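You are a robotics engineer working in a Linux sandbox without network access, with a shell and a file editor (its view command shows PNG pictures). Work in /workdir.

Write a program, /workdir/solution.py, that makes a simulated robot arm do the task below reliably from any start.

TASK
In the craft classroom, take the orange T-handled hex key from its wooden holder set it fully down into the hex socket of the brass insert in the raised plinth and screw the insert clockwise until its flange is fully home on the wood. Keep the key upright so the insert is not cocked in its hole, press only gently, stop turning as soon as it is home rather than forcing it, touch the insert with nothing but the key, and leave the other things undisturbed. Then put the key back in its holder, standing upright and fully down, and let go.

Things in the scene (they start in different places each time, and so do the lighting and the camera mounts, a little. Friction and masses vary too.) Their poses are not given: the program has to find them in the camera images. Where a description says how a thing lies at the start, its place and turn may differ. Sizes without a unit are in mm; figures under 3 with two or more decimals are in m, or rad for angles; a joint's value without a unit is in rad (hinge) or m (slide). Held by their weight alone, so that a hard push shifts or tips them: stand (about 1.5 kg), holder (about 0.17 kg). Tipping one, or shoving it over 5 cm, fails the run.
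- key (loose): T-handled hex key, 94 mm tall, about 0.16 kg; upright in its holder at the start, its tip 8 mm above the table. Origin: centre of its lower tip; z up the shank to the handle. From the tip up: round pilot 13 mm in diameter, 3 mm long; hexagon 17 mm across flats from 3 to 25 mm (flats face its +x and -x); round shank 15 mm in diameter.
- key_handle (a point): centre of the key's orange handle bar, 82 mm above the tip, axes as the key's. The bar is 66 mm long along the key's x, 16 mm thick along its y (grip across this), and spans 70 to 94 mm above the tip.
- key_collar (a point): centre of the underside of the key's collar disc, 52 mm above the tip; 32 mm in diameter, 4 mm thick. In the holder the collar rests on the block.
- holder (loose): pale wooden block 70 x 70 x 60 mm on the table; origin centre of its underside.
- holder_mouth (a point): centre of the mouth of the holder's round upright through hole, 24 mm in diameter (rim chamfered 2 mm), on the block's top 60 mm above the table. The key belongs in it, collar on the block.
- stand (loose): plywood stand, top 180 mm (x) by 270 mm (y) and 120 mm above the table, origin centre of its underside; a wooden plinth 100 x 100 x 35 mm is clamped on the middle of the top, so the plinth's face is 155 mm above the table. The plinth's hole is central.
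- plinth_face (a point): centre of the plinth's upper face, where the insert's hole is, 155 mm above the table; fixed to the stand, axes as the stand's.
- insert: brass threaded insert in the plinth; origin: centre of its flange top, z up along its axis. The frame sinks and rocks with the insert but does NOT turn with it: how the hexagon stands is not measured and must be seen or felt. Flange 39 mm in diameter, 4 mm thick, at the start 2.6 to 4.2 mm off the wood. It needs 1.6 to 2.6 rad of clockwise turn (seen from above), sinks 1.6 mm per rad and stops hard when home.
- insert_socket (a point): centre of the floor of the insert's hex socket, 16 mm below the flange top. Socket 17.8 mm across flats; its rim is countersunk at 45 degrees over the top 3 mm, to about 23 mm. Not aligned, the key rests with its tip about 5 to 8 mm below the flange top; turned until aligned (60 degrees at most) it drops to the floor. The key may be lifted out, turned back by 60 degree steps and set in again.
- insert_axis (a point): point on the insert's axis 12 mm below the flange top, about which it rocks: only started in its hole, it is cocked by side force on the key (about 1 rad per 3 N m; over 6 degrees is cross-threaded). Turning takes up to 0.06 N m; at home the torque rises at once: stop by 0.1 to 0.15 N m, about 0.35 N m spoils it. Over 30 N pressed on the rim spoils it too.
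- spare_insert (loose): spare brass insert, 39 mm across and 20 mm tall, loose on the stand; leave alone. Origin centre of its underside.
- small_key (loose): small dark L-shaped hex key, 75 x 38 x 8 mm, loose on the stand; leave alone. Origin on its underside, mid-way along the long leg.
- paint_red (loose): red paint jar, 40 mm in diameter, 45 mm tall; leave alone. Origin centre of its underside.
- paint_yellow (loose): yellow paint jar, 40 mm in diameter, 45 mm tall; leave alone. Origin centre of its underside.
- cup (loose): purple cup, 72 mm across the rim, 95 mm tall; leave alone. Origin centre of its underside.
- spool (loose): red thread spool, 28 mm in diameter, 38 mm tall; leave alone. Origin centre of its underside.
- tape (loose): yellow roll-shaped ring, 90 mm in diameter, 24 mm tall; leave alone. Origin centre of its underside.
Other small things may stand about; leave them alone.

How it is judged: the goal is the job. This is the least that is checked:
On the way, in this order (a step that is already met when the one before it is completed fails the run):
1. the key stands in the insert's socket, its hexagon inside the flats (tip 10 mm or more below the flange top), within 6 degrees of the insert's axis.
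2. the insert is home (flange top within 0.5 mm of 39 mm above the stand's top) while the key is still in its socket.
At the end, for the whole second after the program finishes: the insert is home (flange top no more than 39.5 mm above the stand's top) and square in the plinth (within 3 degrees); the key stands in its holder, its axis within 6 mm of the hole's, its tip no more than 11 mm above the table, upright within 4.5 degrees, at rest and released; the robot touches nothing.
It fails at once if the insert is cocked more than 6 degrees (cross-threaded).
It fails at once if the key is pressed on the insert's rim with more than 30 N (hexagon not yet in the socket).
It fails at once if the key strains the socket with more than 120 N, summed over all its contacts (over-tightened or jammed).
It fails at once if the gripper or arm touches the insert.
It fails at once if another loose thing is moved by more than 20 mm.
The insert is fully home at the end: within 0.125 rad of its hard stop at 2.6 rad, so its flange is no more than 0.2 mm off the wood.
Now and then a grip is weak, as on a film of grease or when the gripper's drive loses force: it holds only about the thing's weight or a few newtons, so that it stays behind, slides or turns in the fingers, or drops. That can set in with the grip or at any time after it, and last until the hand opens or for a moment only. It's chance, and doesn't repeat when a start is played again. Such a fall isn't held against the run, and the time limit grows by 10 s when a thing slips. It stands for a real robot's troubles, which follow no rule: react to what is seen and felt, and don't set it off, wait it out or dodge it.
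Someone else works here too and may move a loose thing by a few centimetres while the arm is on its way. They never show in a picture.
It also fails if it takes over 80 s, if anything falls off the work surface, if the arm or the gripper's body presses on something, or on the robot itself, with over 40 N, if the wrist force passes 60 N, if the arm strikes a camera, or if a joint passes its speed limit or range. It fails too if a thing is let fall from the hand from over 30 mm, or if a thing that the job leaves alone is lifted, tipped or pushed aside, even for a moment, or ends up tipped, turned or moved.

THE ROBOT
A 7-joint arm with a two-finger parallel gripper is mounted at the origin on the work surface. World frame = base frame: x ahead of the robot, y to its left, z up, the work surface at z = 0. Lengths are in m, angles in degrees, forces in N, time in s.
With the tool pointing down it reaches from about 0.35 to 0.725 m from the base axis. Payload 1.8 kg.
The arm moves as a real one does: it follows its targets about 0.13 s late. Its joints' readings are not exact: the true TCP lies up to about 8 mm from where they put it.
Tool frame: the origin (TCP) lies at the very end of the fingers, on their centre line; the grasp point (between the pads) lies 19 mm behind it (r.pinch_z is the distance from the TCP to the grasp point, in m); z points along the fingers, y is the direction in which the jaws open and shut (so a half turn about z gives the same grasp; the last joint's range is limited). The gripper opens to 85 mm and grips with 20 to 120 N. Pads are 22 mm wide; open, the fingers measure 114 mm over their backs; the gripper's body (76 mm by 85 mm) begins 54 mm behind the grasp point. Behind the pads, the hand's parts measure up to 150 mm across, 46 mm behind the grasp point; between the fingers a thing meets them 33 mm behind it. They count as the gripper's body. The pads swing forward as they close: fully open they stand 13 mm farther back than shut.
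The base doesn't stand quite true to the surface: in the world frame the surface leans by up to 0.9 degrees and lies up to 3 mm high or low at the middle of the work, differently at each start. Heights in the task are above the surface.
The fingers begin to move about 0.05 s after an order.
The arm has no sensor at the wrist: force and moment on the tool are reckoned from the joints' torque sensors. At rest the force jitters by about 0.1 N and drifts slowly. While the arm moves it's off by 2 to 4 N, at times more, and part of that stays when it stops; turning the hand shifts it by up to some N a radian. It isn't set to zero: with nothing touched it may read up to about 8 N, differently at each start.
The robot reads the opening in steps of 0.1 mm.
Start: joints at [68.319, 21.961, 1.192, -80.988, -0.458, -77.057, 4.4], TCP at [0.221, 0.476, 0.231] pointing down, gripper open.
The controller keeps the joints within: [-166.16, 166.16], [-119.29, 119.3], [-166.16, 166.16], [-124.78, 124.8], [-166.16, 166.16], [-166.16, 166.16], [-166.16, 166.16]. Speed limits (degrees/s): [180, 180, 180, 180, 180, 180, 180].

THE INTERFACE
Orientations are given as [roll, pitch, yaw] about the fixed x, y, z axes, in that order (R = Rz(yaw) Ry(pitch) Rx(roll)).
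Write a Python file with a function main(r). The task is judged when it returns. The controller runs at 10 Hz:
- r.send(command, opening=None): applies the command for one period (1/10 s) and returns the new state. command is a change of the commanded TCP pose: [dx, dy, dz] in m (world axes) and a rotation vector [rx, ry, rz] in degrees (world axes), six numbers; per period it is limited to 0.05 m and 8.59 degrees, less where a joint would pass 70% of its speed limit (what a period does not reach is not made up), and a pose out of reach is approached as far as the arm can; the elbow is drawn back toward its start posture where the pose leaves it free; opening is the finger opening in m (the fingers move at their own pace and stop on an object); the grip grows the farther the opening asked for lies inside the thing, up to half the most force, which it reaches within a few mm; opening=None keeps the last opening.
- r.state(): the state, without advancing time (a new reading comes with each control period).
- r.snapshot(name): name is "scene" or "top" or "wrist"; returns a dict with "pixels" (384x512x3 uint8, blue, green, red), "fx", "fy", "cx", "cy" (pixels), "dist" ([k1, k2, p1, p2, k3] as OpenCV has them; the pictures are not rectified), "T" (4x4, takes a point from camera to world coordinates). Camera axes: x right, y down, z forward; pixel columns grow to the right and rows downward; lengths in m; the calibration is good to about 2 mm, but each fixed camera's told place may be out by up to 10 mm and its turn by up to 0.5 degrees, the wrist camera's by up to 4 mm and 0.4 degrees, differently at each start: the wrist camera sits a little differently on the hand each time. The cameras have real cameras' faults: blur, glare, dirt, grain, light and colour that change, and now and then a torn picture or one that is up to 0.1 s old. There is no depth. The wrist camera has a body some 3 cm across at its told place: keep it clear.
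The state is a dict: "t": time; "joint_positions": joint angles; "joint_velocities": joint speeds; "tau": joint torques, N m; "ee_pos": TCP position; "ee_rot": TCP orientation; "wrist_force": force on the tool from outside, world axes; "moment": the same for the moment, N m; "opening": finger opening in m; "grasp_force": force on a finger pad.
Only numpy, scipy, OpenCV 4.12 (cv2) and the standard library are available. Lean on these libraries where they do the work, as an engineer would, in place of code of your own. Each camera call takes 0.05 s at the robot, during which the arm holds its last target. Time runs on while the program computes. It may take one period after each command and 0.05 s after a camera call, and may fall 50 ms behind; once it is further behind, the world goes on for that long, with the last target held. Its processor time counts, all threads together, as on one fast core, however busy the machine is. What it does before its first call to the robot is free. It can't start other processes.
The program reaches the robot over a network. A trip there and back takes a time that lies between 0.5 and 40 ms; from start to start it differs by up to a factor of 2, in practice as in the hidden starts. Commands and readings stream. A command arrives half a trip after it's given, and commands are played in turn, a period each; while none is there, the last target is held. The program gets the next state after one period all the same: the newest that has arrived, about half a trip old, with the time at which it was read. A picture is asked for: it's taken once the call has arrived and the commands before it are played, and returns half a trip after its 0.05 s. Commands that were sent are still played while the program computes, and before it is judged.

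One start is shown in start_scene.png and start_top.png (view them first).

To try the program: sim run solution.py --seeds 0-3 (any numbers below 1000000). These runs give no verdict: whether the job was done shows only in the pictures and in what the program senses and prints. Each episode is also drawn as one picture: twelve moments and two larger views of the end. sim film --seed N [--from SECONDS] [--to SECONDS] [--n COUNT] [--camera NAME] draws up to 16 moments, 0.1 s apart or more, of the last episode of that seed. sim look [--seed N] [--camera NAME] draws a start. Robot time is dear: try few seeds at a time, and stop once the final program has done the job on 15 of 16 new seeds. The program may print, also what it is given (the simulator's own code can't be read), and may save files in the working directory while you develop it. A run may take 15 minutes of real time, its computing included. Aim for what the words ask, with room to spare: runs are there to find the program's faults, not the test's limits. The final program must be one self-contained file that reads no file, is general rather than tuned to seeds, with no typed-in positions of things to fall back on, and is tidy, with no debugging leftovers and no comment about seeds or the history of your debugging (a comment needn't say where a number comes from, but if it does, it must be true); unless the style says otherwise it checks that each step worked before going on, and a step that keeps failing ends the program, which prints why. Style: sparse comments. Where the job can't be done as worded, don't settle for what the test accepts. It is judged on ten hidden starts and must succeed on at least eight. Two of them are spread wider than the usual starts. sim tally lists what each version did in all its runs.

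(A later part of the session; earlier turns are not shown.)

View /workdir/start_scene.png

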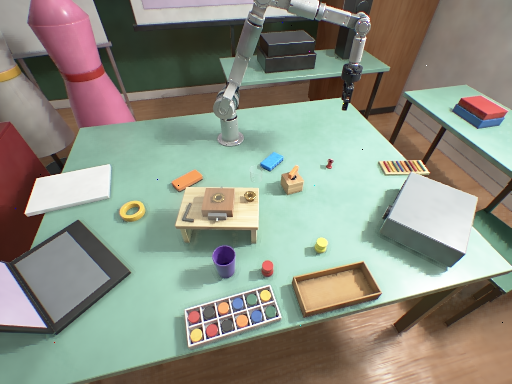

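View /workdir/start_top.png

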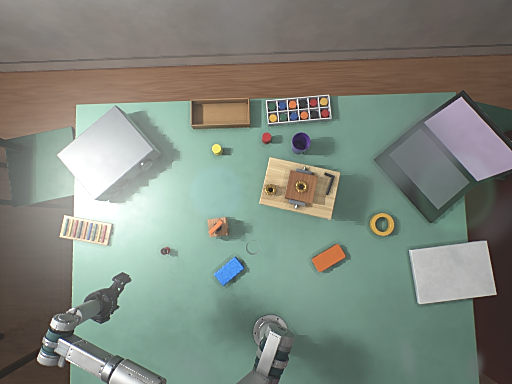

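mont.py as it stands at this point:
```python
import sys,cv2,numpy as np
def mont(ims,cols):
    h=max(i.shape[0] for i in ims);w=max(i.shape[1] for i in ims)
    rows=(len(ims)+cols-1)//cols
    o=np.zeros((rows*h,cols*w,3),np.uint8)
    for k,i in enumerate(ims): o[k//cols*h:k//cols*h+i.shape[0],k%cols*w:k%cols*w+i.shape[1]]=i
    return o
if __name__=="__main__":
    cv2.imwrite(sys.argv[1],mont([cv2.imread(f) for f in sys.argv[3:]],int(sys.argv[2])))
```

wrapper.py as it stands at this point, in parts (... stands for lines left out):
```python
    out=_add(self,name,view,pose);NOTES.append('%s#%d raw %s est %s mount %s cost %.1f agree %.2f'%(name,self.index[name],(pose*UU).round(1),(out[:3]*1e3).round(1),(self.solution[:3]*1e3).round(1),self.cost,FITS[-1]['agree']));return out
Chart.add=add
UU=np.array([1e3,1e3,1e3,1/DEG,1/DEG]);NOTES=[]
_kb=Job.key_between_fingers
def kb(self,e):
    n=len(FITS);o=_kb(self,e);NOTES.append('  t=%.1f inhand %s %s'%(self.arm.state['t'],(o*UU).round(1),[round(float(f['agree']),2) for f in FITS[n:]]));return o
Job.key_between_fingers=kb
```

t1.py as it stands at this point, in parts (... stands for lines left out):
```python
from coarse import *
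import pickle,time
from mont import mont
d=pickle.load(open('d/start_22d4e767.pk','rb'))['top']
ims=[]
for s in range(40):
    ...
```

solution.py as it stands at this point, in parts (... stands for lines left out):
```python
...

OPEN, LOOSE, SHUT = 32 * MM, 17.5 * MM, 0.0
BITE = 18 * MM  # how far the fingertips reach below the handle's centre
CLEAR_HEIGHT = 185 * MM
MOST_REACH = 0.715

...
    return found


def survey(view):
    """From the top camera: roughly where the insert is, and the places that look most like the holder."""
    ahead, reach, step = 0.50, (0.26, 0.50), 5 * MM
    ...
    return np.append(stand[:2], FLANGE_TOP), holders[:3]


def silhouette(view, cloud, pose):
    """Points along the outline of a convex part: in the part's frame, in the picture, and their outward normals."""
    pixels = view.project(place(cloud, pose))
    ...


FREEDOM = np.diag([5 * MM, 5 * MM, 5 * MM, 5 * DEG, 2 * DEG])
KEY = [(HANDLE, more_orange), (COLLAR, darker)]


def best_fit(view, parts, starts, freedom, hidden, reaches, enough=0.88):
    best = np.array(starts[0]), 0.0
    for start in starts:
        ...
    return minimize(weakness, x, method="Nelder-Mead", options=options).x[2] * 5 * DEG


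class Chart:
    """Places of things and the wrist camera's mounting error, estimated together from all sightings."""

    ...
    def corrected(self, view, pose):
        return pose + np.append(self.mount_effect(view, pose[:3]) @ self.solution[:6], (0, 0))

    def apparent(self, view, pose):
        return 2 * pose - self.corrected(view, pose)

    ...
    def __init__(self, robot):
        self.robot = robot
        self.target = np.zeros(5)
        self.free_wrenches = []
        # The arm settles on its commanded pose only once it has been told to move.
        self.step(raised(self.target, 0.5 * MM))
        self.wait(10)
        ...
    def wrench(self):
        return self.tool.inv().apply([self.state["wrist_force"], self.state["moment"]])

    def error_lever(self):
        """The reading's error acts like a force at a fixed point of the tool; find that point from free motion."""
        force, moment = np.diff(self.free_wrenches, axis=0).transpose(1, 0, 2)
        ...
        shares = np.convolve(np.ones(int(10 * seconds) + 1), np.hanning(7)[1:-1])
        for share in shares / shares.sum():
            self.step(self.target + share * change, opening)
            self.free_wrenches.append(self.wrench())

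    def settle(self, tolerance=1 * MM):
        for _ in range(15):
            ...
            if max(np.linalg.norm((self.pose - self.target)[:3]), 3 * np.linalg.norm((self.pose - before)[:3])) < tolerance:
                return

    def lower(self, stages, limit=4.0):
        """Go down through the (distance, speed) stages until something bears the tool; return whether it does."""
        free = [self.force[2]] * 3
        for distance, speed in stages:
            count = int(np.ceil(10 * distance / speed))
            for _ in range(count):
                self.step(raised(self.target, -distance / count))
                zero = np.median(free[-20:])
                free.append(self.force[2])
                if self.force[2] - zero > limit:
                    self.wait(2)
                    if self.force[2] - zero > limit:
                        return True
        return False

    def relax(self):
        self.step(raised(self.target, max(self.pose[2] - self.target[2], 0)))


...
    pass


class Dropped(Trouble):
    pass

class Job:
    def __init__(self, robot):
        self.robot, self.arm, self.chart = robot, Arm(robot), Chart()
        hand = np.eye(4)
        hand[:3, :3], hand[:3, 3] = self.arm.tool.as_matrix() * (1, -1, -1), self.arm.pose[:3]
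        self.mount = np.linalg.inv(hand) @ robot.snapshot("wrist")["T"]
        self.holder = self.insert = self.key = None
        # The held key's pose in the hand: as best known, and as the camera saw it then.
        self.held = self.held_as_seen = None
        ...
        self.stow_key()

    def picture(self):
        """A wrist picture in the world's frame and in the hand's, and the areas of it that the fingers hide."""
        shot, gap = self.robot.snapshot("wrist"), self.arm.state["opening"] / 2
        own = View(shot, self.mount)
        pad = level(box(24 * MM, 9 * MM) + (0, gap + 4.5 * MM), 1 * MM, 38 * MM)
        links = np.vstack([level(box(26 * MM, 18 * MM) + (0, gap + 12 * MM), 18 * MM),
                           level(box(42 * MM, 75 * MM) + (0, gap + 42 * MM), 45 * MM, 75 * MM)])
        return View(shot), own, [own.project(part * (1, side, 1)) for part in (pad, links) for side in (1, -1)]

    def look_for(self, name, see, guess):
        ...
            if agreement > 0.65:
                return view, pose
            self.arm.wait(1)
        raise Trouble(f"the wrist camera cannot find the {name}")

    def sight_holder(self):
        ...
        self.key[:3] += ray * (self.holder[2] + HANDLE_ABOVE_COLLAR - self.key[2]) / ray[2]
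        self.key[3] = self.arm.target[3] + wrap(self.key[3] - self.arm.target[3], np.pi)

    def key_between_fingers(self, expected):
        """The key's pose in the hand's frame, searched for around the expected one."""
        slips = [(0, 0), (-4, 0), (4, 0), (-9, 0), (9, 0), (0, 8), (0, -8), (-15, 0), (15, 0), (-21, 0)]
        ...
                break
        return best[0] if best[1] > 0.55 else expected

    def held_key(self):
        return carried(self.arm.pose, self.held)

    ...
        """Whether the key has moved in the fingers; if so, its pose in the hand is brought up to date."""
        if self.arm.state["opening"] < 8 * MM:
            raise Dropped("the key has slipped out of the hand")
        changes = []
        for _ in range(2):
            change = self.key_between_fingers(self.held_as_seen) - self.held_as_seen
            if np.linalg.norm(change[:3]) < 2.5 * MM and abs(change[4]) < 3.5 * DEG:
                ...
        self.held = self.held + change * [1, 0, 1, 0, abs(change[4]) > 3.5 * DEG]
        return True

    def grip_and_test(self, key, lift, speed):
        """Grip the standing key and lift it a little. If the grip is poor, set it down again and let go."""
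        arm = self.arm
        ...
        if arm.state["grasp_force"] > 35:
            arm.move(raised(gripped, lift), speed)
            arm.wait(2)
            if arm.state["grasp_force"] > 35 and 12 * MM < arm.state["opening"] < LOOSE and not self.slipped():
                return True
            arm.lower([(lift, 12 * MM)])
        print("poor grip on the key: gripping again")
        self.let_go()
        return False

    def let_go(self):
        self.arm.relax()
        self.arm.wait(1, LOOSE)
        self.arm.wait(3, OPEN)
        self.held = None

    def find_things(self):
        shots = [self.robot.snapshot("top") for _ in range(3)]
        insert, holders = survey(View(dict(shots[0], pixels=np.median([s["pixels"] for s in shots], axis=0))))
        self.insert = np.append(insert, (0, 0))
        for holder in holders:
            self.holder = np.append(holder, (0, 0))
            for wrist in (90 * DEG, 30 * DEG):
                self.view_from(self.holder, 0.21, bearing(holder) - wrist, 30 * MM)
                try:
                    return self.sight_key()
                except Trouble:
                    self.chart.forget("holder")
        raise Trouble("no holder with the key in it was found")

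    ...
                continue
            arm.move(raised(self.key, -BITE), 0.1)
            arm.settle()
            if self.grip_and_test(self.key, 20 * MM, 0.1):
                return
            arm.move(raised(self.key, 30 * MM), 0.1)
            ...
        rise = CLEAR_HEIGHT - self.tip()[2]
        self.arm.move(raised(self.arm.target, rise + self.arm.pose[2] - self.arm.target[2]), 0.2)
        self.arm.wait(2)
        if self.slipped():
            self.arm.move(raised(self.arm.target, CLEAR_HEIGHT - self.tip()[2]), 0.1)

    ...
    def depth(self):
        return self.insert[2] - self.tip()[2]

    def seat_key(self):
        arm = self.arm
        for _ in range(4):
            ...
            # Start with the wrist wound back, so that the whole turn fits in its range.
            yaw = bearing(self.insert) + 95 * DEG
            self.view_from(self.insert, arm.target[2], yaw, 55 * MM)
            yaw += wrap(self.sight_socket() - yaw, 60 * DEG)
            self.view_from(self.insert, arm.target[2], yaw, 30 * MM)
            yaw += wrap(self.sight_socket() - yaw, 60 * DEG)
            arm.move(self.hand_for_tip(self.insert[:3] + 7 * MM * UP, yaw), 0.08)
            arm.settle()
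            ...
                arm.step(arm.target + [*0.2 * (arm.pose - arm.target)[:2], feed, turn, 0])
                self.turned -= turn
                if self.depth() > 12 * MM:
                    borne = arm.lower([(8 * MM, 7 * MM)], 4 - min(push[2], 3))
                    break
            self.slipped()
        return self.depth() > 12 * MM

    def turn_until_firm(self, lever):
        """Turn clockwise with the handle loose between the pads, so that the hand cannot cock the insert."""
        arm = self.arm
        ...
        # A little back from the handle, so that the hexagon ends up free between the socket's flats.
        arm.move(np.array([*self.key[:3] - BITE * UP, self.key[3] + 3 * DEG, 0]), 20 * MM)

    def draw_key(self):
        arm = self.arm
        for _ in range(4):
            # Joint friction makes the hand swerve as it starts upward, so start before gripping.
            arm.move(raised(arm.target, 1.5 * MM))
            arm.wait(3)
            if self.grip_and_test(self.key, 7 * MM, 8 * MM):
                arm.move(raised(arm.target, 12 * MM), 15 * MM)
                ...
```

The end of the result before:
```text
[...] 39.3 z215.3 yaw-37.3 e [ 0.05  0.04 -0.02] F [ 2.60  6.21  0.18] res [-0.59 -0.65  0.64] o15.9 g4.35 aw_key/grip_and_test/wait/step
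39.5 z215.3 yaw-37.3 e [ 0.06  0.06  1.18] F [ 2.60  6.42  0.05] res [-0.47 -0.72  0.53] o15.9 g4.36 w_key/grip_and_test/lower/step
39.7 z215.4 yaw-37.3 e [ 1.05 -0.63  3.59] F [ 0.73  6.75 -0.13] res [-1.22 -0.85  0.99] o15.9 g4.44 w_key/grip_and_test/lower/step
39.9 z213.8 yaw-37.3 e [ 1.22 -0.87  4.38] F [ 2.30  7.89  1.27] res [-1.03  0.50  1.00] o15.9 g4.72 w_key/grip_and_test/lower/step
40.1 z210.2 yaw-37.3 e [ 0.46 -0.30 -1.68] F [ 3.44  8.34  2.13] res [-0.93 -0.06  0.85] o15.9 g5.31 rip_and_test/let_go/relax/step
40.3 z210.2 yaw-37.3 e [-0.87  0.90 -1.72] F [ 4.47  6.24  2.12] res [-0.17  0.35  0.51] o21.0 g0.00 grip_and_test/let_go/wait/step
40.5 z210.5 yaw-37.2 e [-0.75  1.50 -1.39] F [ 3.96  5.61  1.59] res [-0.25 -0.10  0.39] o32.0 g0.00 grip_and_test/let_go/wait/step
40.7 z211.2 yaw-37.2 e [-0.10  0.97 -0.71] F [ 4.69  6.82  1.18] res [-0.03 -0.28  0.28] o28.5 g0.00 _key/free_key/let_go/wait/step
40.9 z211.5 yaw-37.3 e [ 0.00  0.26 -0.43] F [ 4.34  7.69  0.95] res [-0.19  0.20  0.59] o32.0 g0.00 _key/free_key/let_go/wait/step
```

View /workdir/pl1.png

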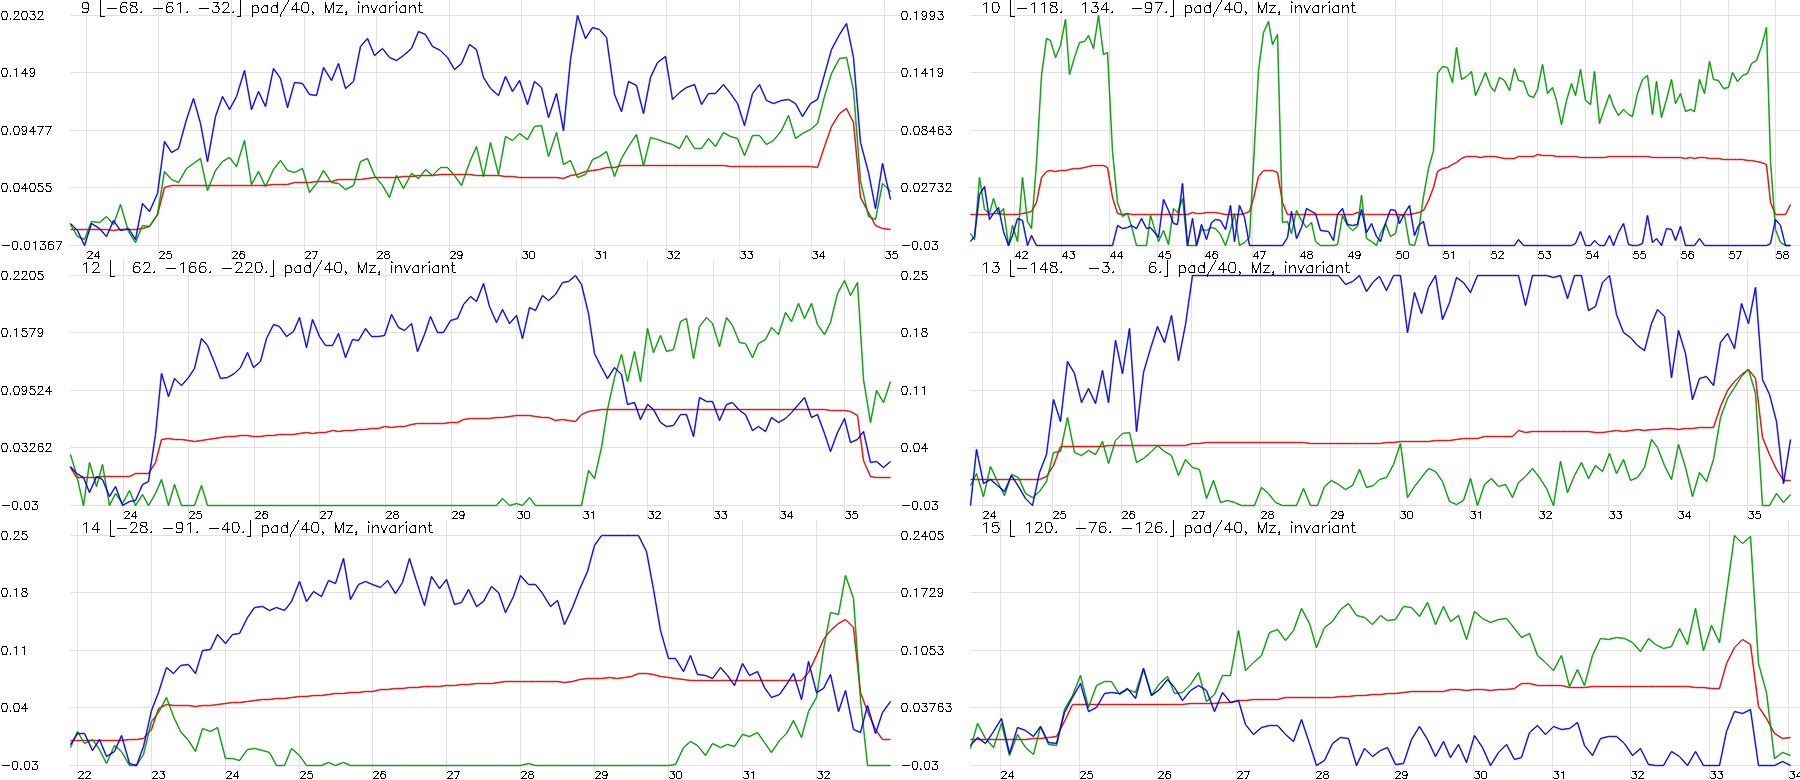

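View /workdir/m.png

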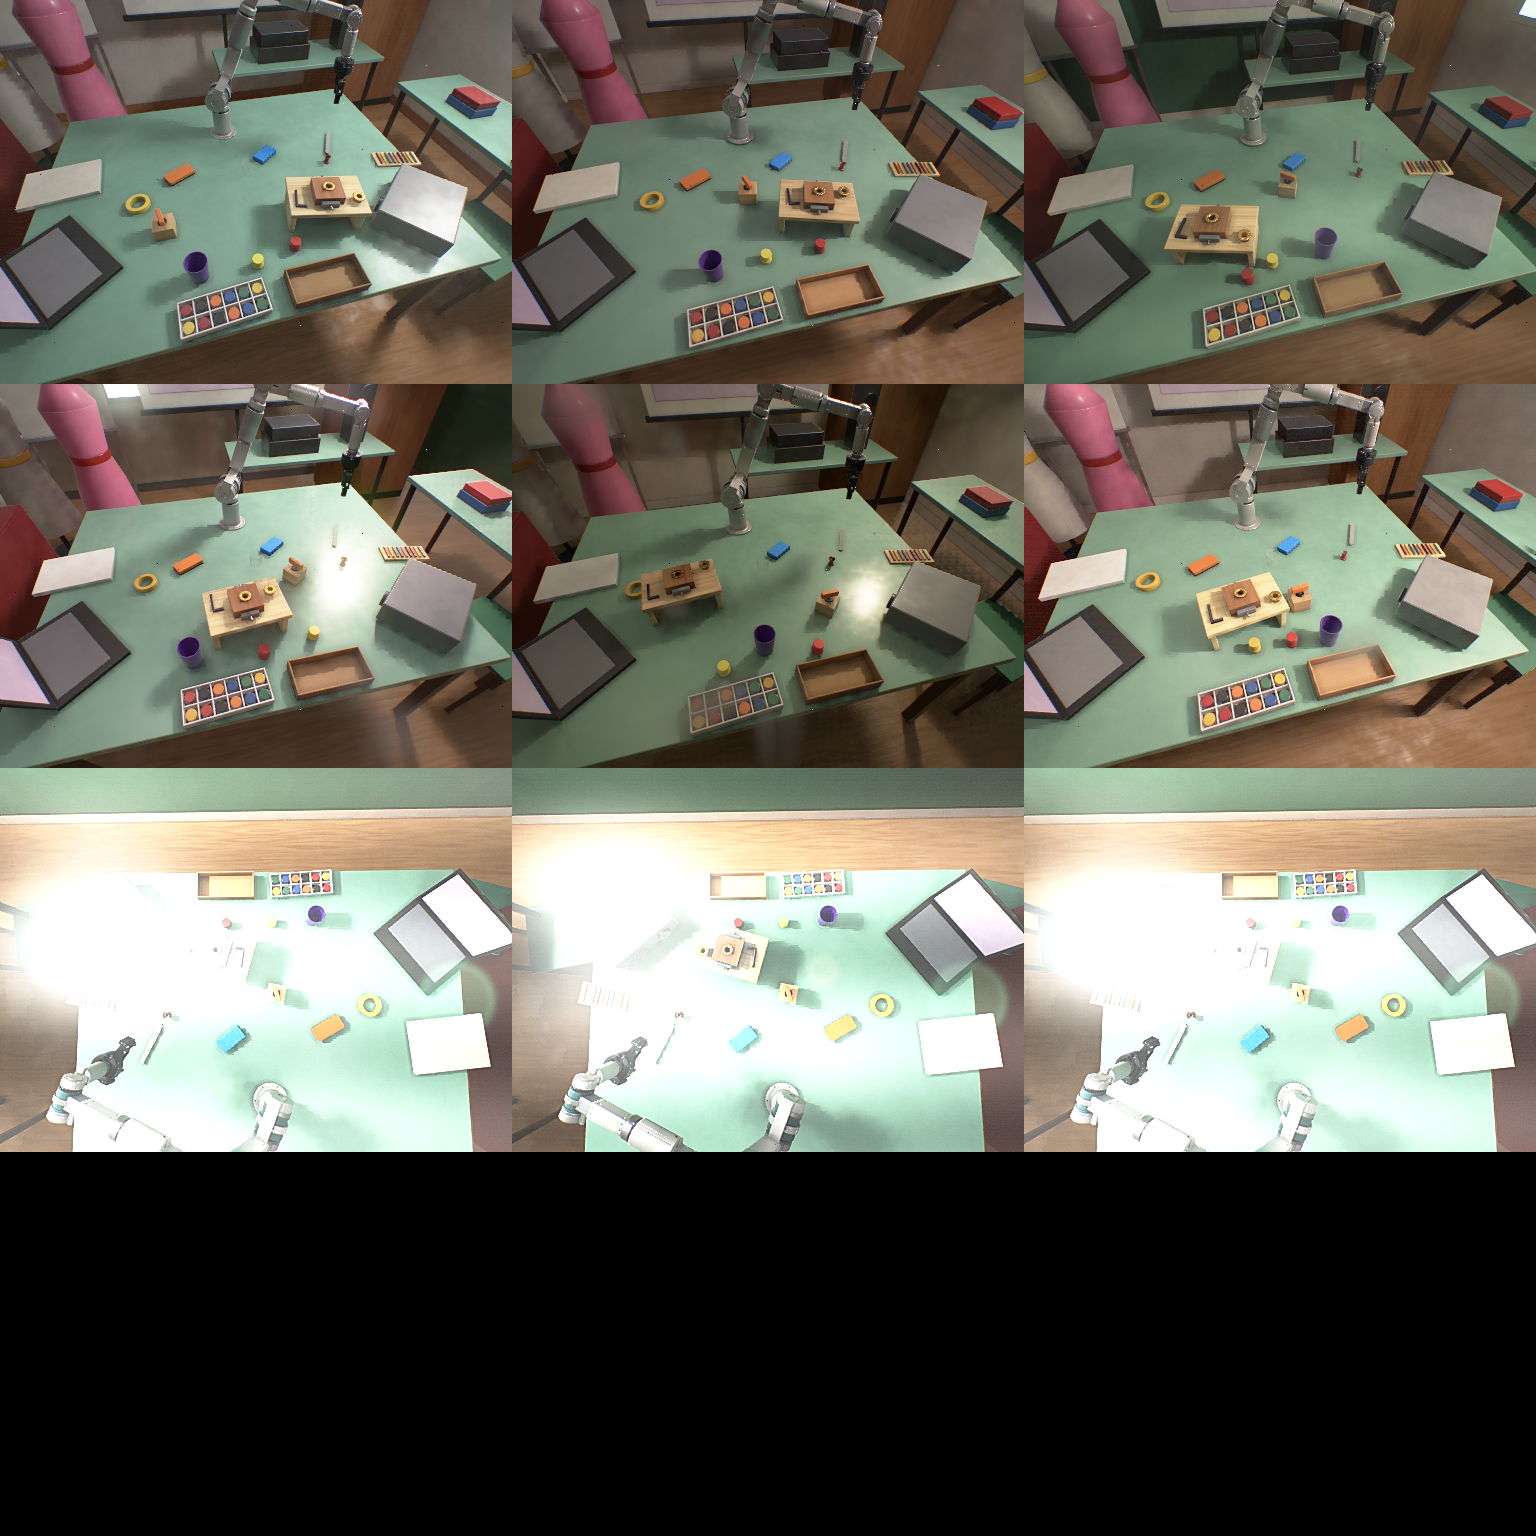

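```bash
cd /workdir; python3 - <<'E'
s=open('solution.py').read()
def rep(a,b):
    global s
    assert a in s,a
    s=s.replace(a,b)
def sec(a,b,new):
    global s
    i=s.index(a);j=s.index(b,i);s=s[:i]+new+s[j:]
sec("def survey(","def silhouette",'''def candidates(view, height, half, shapes, weights):
    """Places in the work area that look like one of the shapes, each a list of (convex part, colour)."""
    centre, step = np.array([0.52, 0, height]), 5 * MM
    slant = (centre - view.T[:3, 3])[:2] / (centre - view.T[:3, 3])[2]

    def outline(part):
        return cv2.convexHull((part[:, :2] - (part[:, 2:] - height) * slant).astype(np.float32))[:, 0]

    sketches = [sketch(half, step, TABLE, [(outline(part), colour) for part, colour in shape]) for shape in shapes]
    return [(score, point[:2]) for score, point, _ in match(view, centre, (0.26, 0.5), step, sketches, weights, 6)
            if 0.3 < np.linalg.norm(point[:2]) < MOST_REACH + 0.06]


def ranked(first, second):
    """Merge two cameras' candidates, best first. Either camera may be blinded by glare."""
    scored = [(score + 0.3 * max([s for s, p in others if np.linalg.norm(p - point) < 45 * MM], default=0), point)
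              for own, others in ((first, second), (second, first)) for score, point in own]
    places = []
    for _, point in sorted(scored, key=lambda item: -item[0]):
        if all(np.linalg.norm(point - p) > 55 * MM for p in places):
            places.append(point)
    return places[:3]


def survey_stand(views):
    shapes = [[(level(box(0.18, 0.27, a), 0.105, 0.12), PLY), (level(box(0.1, 0.1, a), 0.12, 0.155), BROWN),
               (level(ring(41 * MM), FLANGE_TOP), BRASS), (level(ring(20 * MM), FLANGE_TOP), DARK)]
              for a in np.arange(0, 180, 10) * DEG]
    return ranked(*(candidates(view, 0.14, 0.16, shapes, (0.25, 0.5, 0.25)) for view in views))


def survey_holder(views):
    shapes = [[(place(BLOCK, [0, 0, HOLDER_TOP, a, 0]), WOOD)] for a in np.arange(0, 90, 15) * DEG]
    return ranked(*(candidates(view, HOLDER_TOP / 2, 0.07, shapes, (0, 0.6, 0.4)) for view in views))


''')
sec("    def error_lever","    def step(","")
sec("    @property\n    def tool","    def step(","")
rep("        self.free_wrenches = []\n","")
rep("            self.free_wrenches.append(self.wrench())\n","")
rep('''        hand = np.eye(4)
        hand[:3, :3], hand[:3, 3] = self.arm.tool.as_matrix() * (1, -1, -1), self.arm.pose[:3]
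        self.mount = np.linalg.inv(hand) @ robot.snapshot("wrist")["T"]
''','''        shot, hand = robot.snapshot("wrist"), np.eye(4)
        hand[:3, :3] = Rotation.from_euler("xyz", self.arm.state["ee_rot"], degrees=True).as_matrix() * (1, -1, -1)
        hand[:3, 3] = self.arm.pose[:3]
        self.mount = np.linalg.inv(hand) @ shot["T"]
        self.palm = palm_area(View(shot))
''')
rep('''class Chart:''','''def palm_area(view):
    """The strip along the foot of the wrist picture that the gripper's dark body fills."""
    height, width = view.pixels.shape[:2]
    brightness = np.median(tones(view.pixels[-64:, width // 2 - 50:width // 2 + 10])[..., 0], axis=1)
    top = height - 64 + gaussian_filter1d(brightness, 1, order=1).argmin() - 3
    return np.array([[0, top], [width, top], [width, height], [0, height]])


class Chart:''')
rep('''    def apparent(self''','''    def mount_error(self):
        error = np.eye(4)
        error[:3, :3], error[:3, 3] = Rotation.from_rotvec(self.solution[3:6]).as_matrix(), self.solution[:3]
        return error

    def apparent(self''')
rep("own = View(shot, self.mount)","own = View(shot, self.mount @ self.chart.mount_error())")
rep("return View(shot), own, [own.project(part * (1, side, 1)) for part in (pad, links) for side in (1, -1)]",
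 "fingers = [own.project(part * (1, side, 1)) for part in (pad, links) for side in (1, -1)]\n        return View(shot), own, fingers + [self.palm]")
rep("that the fingers hide","that the gripper hides")
sec("    def key_between_fingers","    def held_key",'''    def key_between_fingers(self, expected, reaches):
        """The pose in the hand's frame of the key that should stand about as expected."""
        for _ in range(3):
            _, view, hidden = self.picture()
            pose, agreement = fit(view, KEY, expected, IN_HAND[:4], hidden, reaches)
            if agreement > 0.6:
                return pose
        return None

''')
rep("KEY = [(HANDLE","IN_HAND = np.diag([1 * MM, 2 * MM, 0.5 * MM, 2 * DEG, 0.5 * DEG])\nKEY = [(HANDLE")
sec("        changes = []\n","    def let_go",'''        # A slip counts only if two pictures running fit it clearly better than they fit the old pose.
        for _ in range(2):
            _, view, hidden = self.picture()
            unmoved = fit(view, KEY, self.held_as_seen, 0.02 * IN_HAND, hidden, (2.5,))[1]
            if unmoved > 0.75:
                return False
            starts = [self.held_as_seen + [0, 0, z * MM, 0, pitch * DEG] for z, pitch in SLIPS]
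            pose, moved = best_fit(view, KEY, starts, IN_HAND, hidden, (5, 3, 2), 0.85)
            change = pose - self.held_as_seen
            turned = abs(change[4]) > 3 * DEG
            if moved < max(unmoved + 0.2, 0.6) or not (turned or np.linalg.norm(change[:3]) > 2.5 * MM):
                return False
        print(f"the key has slipped {np.linalg.norm(change[:3]) / MM:.0f} mm in the fingers")
        self.held_as_seen, self.held = pose, self.held + change * [1, 0, 1, 0, turned]
        return True

    def grip_is_firm(self):
        return self.arm.state["grasp_force"] > 35 and 12 * MM < self.arm.state["opening"] < LOOSE

    def grip_and_test(self, lift, speed):
        """Grip the standing key and lift it a little. If the grip is poor, set it down again and let go."""
        arm = self.arm
        arm.wait(3, LOOSE)
        arm.wait(3, SHUT)
        self.held = within(arm.pose * [1, 1, 1, 1, 0], self.key) * [1, 0, 1, 0, 1]
        seen = self.key_between_fingers(self.held, (5, 3, 2))
        self.held_as_seen = self.held if seen is None else seen
        if self.grip_is_firm():
            arm.move(raised(arm.target, lift), speed)
            arm.wait(2)
            if self.grip_is_firm() and not self.slipped():
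                return True
            arm.lower([(lift, min(speed, 15 * MM))])
        print("poor grip on the key: gripping again")
        self.let_go()
        return False

''')
rep("KEY = [(HANDLE, more_orange), (COLLAR, darker)]\n","""KEY = [(HANDLE, more_orange), (COLLAR, darker)]
# Where to start looking for a key that has slipped: mm up, degrees of pitch.
SLIPS = [(0, 0), (-4, 0), (4, 0), (-9, 0), (8, 0), (0, 8), (0, -8), (-15, 0), (-21, 0), (-10, 10), (-10, -10)]
""")
rep("grip_and_test(self.key, ","grip_and_test(")
sec("    def lower(","    def relax",'''    def lower(self, stages, limit=4.0):
        """Go down through the (distance, speed) stages until something bears the tool; return whether it does."""
        drops, free = [], [self.force[2]] * 3
        for distance, speed in stages:
            count = max(int(np.ceil(10 * distance / speed)), 1)
            drops += [distance / count] * count
        for drop in drops + [0, 0, 0]:
            self.step(raised(self.target, -drop))
            zero = np.median(free[-20:])
            free.append(self.force[2])
            if self.force[2] - zero > limit:
                self.wait(2)
                if self.force[2] - zero > limit:
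                    return True
        return False

''')
sec("    def find_things","            for wrist in",'''    def overviews(self):
        shots = [[self.robot.snapshot(name) for _ in range(2)] for name in ("top", "scene")]
        return [View(dict(pair[0], pixels=np.mean([shot["pixels"] for shot in pair], axis=0))) for pair in shots]

    def find_things(self):
        views = self.overviews()
        self.stands = survey_stand(views)
        for holder in survey_holder(views):
            self.holder = np.array([*holder, HOLDER_TOP, 0, 0])
''')
rep("self.holder = self.insert = self.key = None","self.stands = self.holder = self.insert = self.key = None")
sec("    def seat_key","            yaw += wrap(self.sight_socket() - yaw, 60 * DEG)\n            arm.move",'''    def approach_socket(self):
        """Carry the key to the stand; return a yaw that suits the socket and leaves the wrist room for the turn."""
        for stand in self.stands:
            self.insert = np.array([*stand, FLANGE_TOP, 0, 0])
            for wrist in (95 * DEG, 65 * DEG):
                self.view_from(self.insert, self.arm.target[2], bearing(stand) + wrist, 55 * MM)
                try:
                    flat = self.sight_socket()
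                except Unseen:
                    continue
                self.stands, yaw = [self.insert[:2]], bearing(self.insert) + 95 * DEG
                return yaw + wrap(flat - yaw, 60 * DEG)
        raise Trouble("the stand was not found")

    def seat_key(self):
        arm = self.arm
        for _ in range(4):
            self.lift_clear()
            yaw = self.approach_socket()
            self.view_from(self.insert, arm.target[2], yaw, 30 * MM)
''')
rep('raise Trouble(f"the wrist camera cannot','raise Unseen(f"the wrist camera cannot')
rep("                except Trouble:\n                    self.chart","                except Unseen:\n                    self.chart")
rep("class Dropped","class Unseen(Trouble):\n    pass\n\n\nclass Dropped")
rep('''        self.slipped()
        if borne and 1.5''','''        if (self.slipped() or borne) and 1.5''')
rep("borne = arm.lower([(8 * MM","arm.lower([(8 * MM")
sec("    def turn_until_firm","    def draw_key",'''    def turn_until_firm(self):
        """Turn clockwise until the torque rises sharply; return it, or None if the fingers give way.

        The handle lies loose between the pads, so the hand cannot cock the insert and the stop comes softly.
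        It bears on opposite pad edges, so the pad force gives the torque far better than the joints' sensors do.
        """
        arm = self.arm
        arm.wait(3, LOOSE)
        angles, torques = [self.turned], [arm.state["grasp_force"] * PAD_WIDTH]

        def rise(over):
            return torques[-1] - np.interp(self.turned - over, angles, torques)

        while self.turned < MOST_TURN + 1.5 and arm.state["joint_positions"][6] < 162:
            turn = 1.4 * DEG if self.turned < LEAST_TURN else 0.8 * DEG
            if torques[-1] > 0.055 and rise(1.5 * DEG) > 0.011:
                turn = 0.3 * DEG
            sink = 0.85 * SINK_PER_RAD * turn if torques[-1] > 0.015 else 0
            arm.step(arm.target - [0, 0, sink, turn, 0])
            self.turned += turn
            angles.append(self.turned)
            torques.append(arm.state["grasp_force"] * PAD_WIDTH)
            if torques[-1] > 0.14 or (torques[-1] > 0.10 and rise(5 * DEG) > 0.035):
                return torques[-1]
            if arm.state["opening"] > LOOSE + 1 * MM:
                return None
        raise Trouble("the insert did not come home within the expected turn")

    def screw_home(self):
        arm = self.arm
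        if not self.grip_is_firm() or abs(self.held[2] - BITE) > 3 * MM or self.held[4]:
            self.free_key()
        arm.relax()
        for _ in range(4):
            torque = self.turn_until_firm()
            home = torque is not None and self.turned > LEAST_TURN
            print(f"turned {self.turned:.2f} rad: " + (f"home at {torque:.2f} N m" if home else "gripping again"))
            yaw = arm.target[3]
            arm.move(arm.target + [0, 0, 0, 7 * DEG, 0])
            self.free_key()
            self.turned -= arm.target[3] - yaw
            if home:
                return
        raise Trouble("the insert could not be turned home")

    def free_key(self):
        """Let go of the key where it stands in the socket, and set the open fingers about its handle."""
        arm = self.arm
        expected = np.array([0, 0, BITE if self.held is None else self.held[2], 0, -arm.target[4]])
        self.let_go()
        seen = self.key_between_fingers(expected, (12, 6, 3, 2))
        self.key = carried(arm.pose, expected if seen is None else seen)
        lean = rot2(-self.key[3]) @ (self.key - self.insert)[:2] / HANDLE_ABOVE_TIP
        self.key[4] = np.clip(lean[0], -3 * DEG, 3 * DEG)
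        # A little back from the handle, so that the hexagon ends up free between the socket's flats.
        arm.move(np.array([*self.insert[:2], self.key[2] - BITE, self.key[3] + 2 * DEG, 0]), 20 * MM)

''')
rep("CLEAR_HEIGHT =","PAD_WIDTH = 22 * MM\nCLEAR_HEIGHT =")
open('solution.py','w').write(s)
s=open('wrapper.py').read()
s=s[:s.index("_kb=")]+'''_kb=Job.key_between_fingers
def kb(self,*a):
    n=len(FITS);o=_kb(self,*a);NOTES.append('  t=%.1f inhand %s %s'%(self.arm.state['t'],o if o is None else (o*UU).round(1),[round(float(f['agree']),2) for f in FITS[n:]]));return o
Job.key_between_fingers=kb
_sl=Job.slipped
def sl(self):
    n=len(FITS);o=_sl(self);NOTES.append('  t=%.1f slipped %s %s %s'%(self.arm.state['t'],o,(self.held*UU).round(1),[round(float(f['agree']),2) for f in FITS[n:]]));return o
Job.slipped=sl
'''
open('wrapper.py','w').write(s)
E
for s in 0 1 2 3 4 5 6 7 8 12 13 14 15 16 17 19 20 21 24 27 29 32 33 39; do f=$(sim look --seed $s --camera scene | awk '{print $2}'); mv $f scenes/$s.png; done
cat > t1.py <<'E'
from solution import *
import pickle,time,glob
from mont import mont
D=pickle.load(open('d/start_22d4e767.pk','rb'))
for f in glob.glob('d/start_*'):
    d=pickle.load(open(f,'rb'));V=[View(d['top']),View(d['scene'])]
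    t=time.process_time();print(survey_stand(V),survey_holder(V),time.process_time()-t)
    for v in V:print(survey_stand([v,v])[0],survey_holder([v,v])[0])
ims=[]
for cam,dr,sl in(('scene','scenes',np.s_[130:290,110:380]),('top','tops',np.s_[115:275,130:400])):
  for f in sorted(glob.glob(dr+'/*')):
    im=cv2.imread(f);v=View(dict(D[cam],pixels=im))
    st=survey_stand([v,v])[0];h=survey_holder([v,v])[0]
    pr=lambda p:tuple(np.round(v.project(np.array([p]))[0]).astype(int))
    cv2.circle(im,pr([*st,.16]),8,(255,0,0),2);cv2.circle(im,pr([*h,.06]),17,(0,0,255),2);ims.append(im[sl])
cv2.imwrite('m.png',mont(ims,7))
E
python3 t1.py
```

View /workdir/m.png

```text
[array([0.49, 0.25]), array([0.48, 0.19]), array([0.5 , 0.31])] [array([ 0.465, -0.07 ]), array([ 0.395, -0.395]), array([ 0.285, -0.235])] 0.11226105999999991
[0.49 0.25] [ 0.465 -0.07 ]
[0.46 0.26] [ 0.42  -0.065]
[array([ 0.58, -0.24]), array([ 0.605, -0.295]), array([ 0.565, -0.18 ])] [array([0.445, 0.31 ]), array([ 0.315, -0.235]), array([ 0.39, -0.42])] 0.10794555000000017
[ 0.58 -0.24] [0.445 0.31 ]
[ 0.605 -0.255] [ 0.315 -0.235]
```

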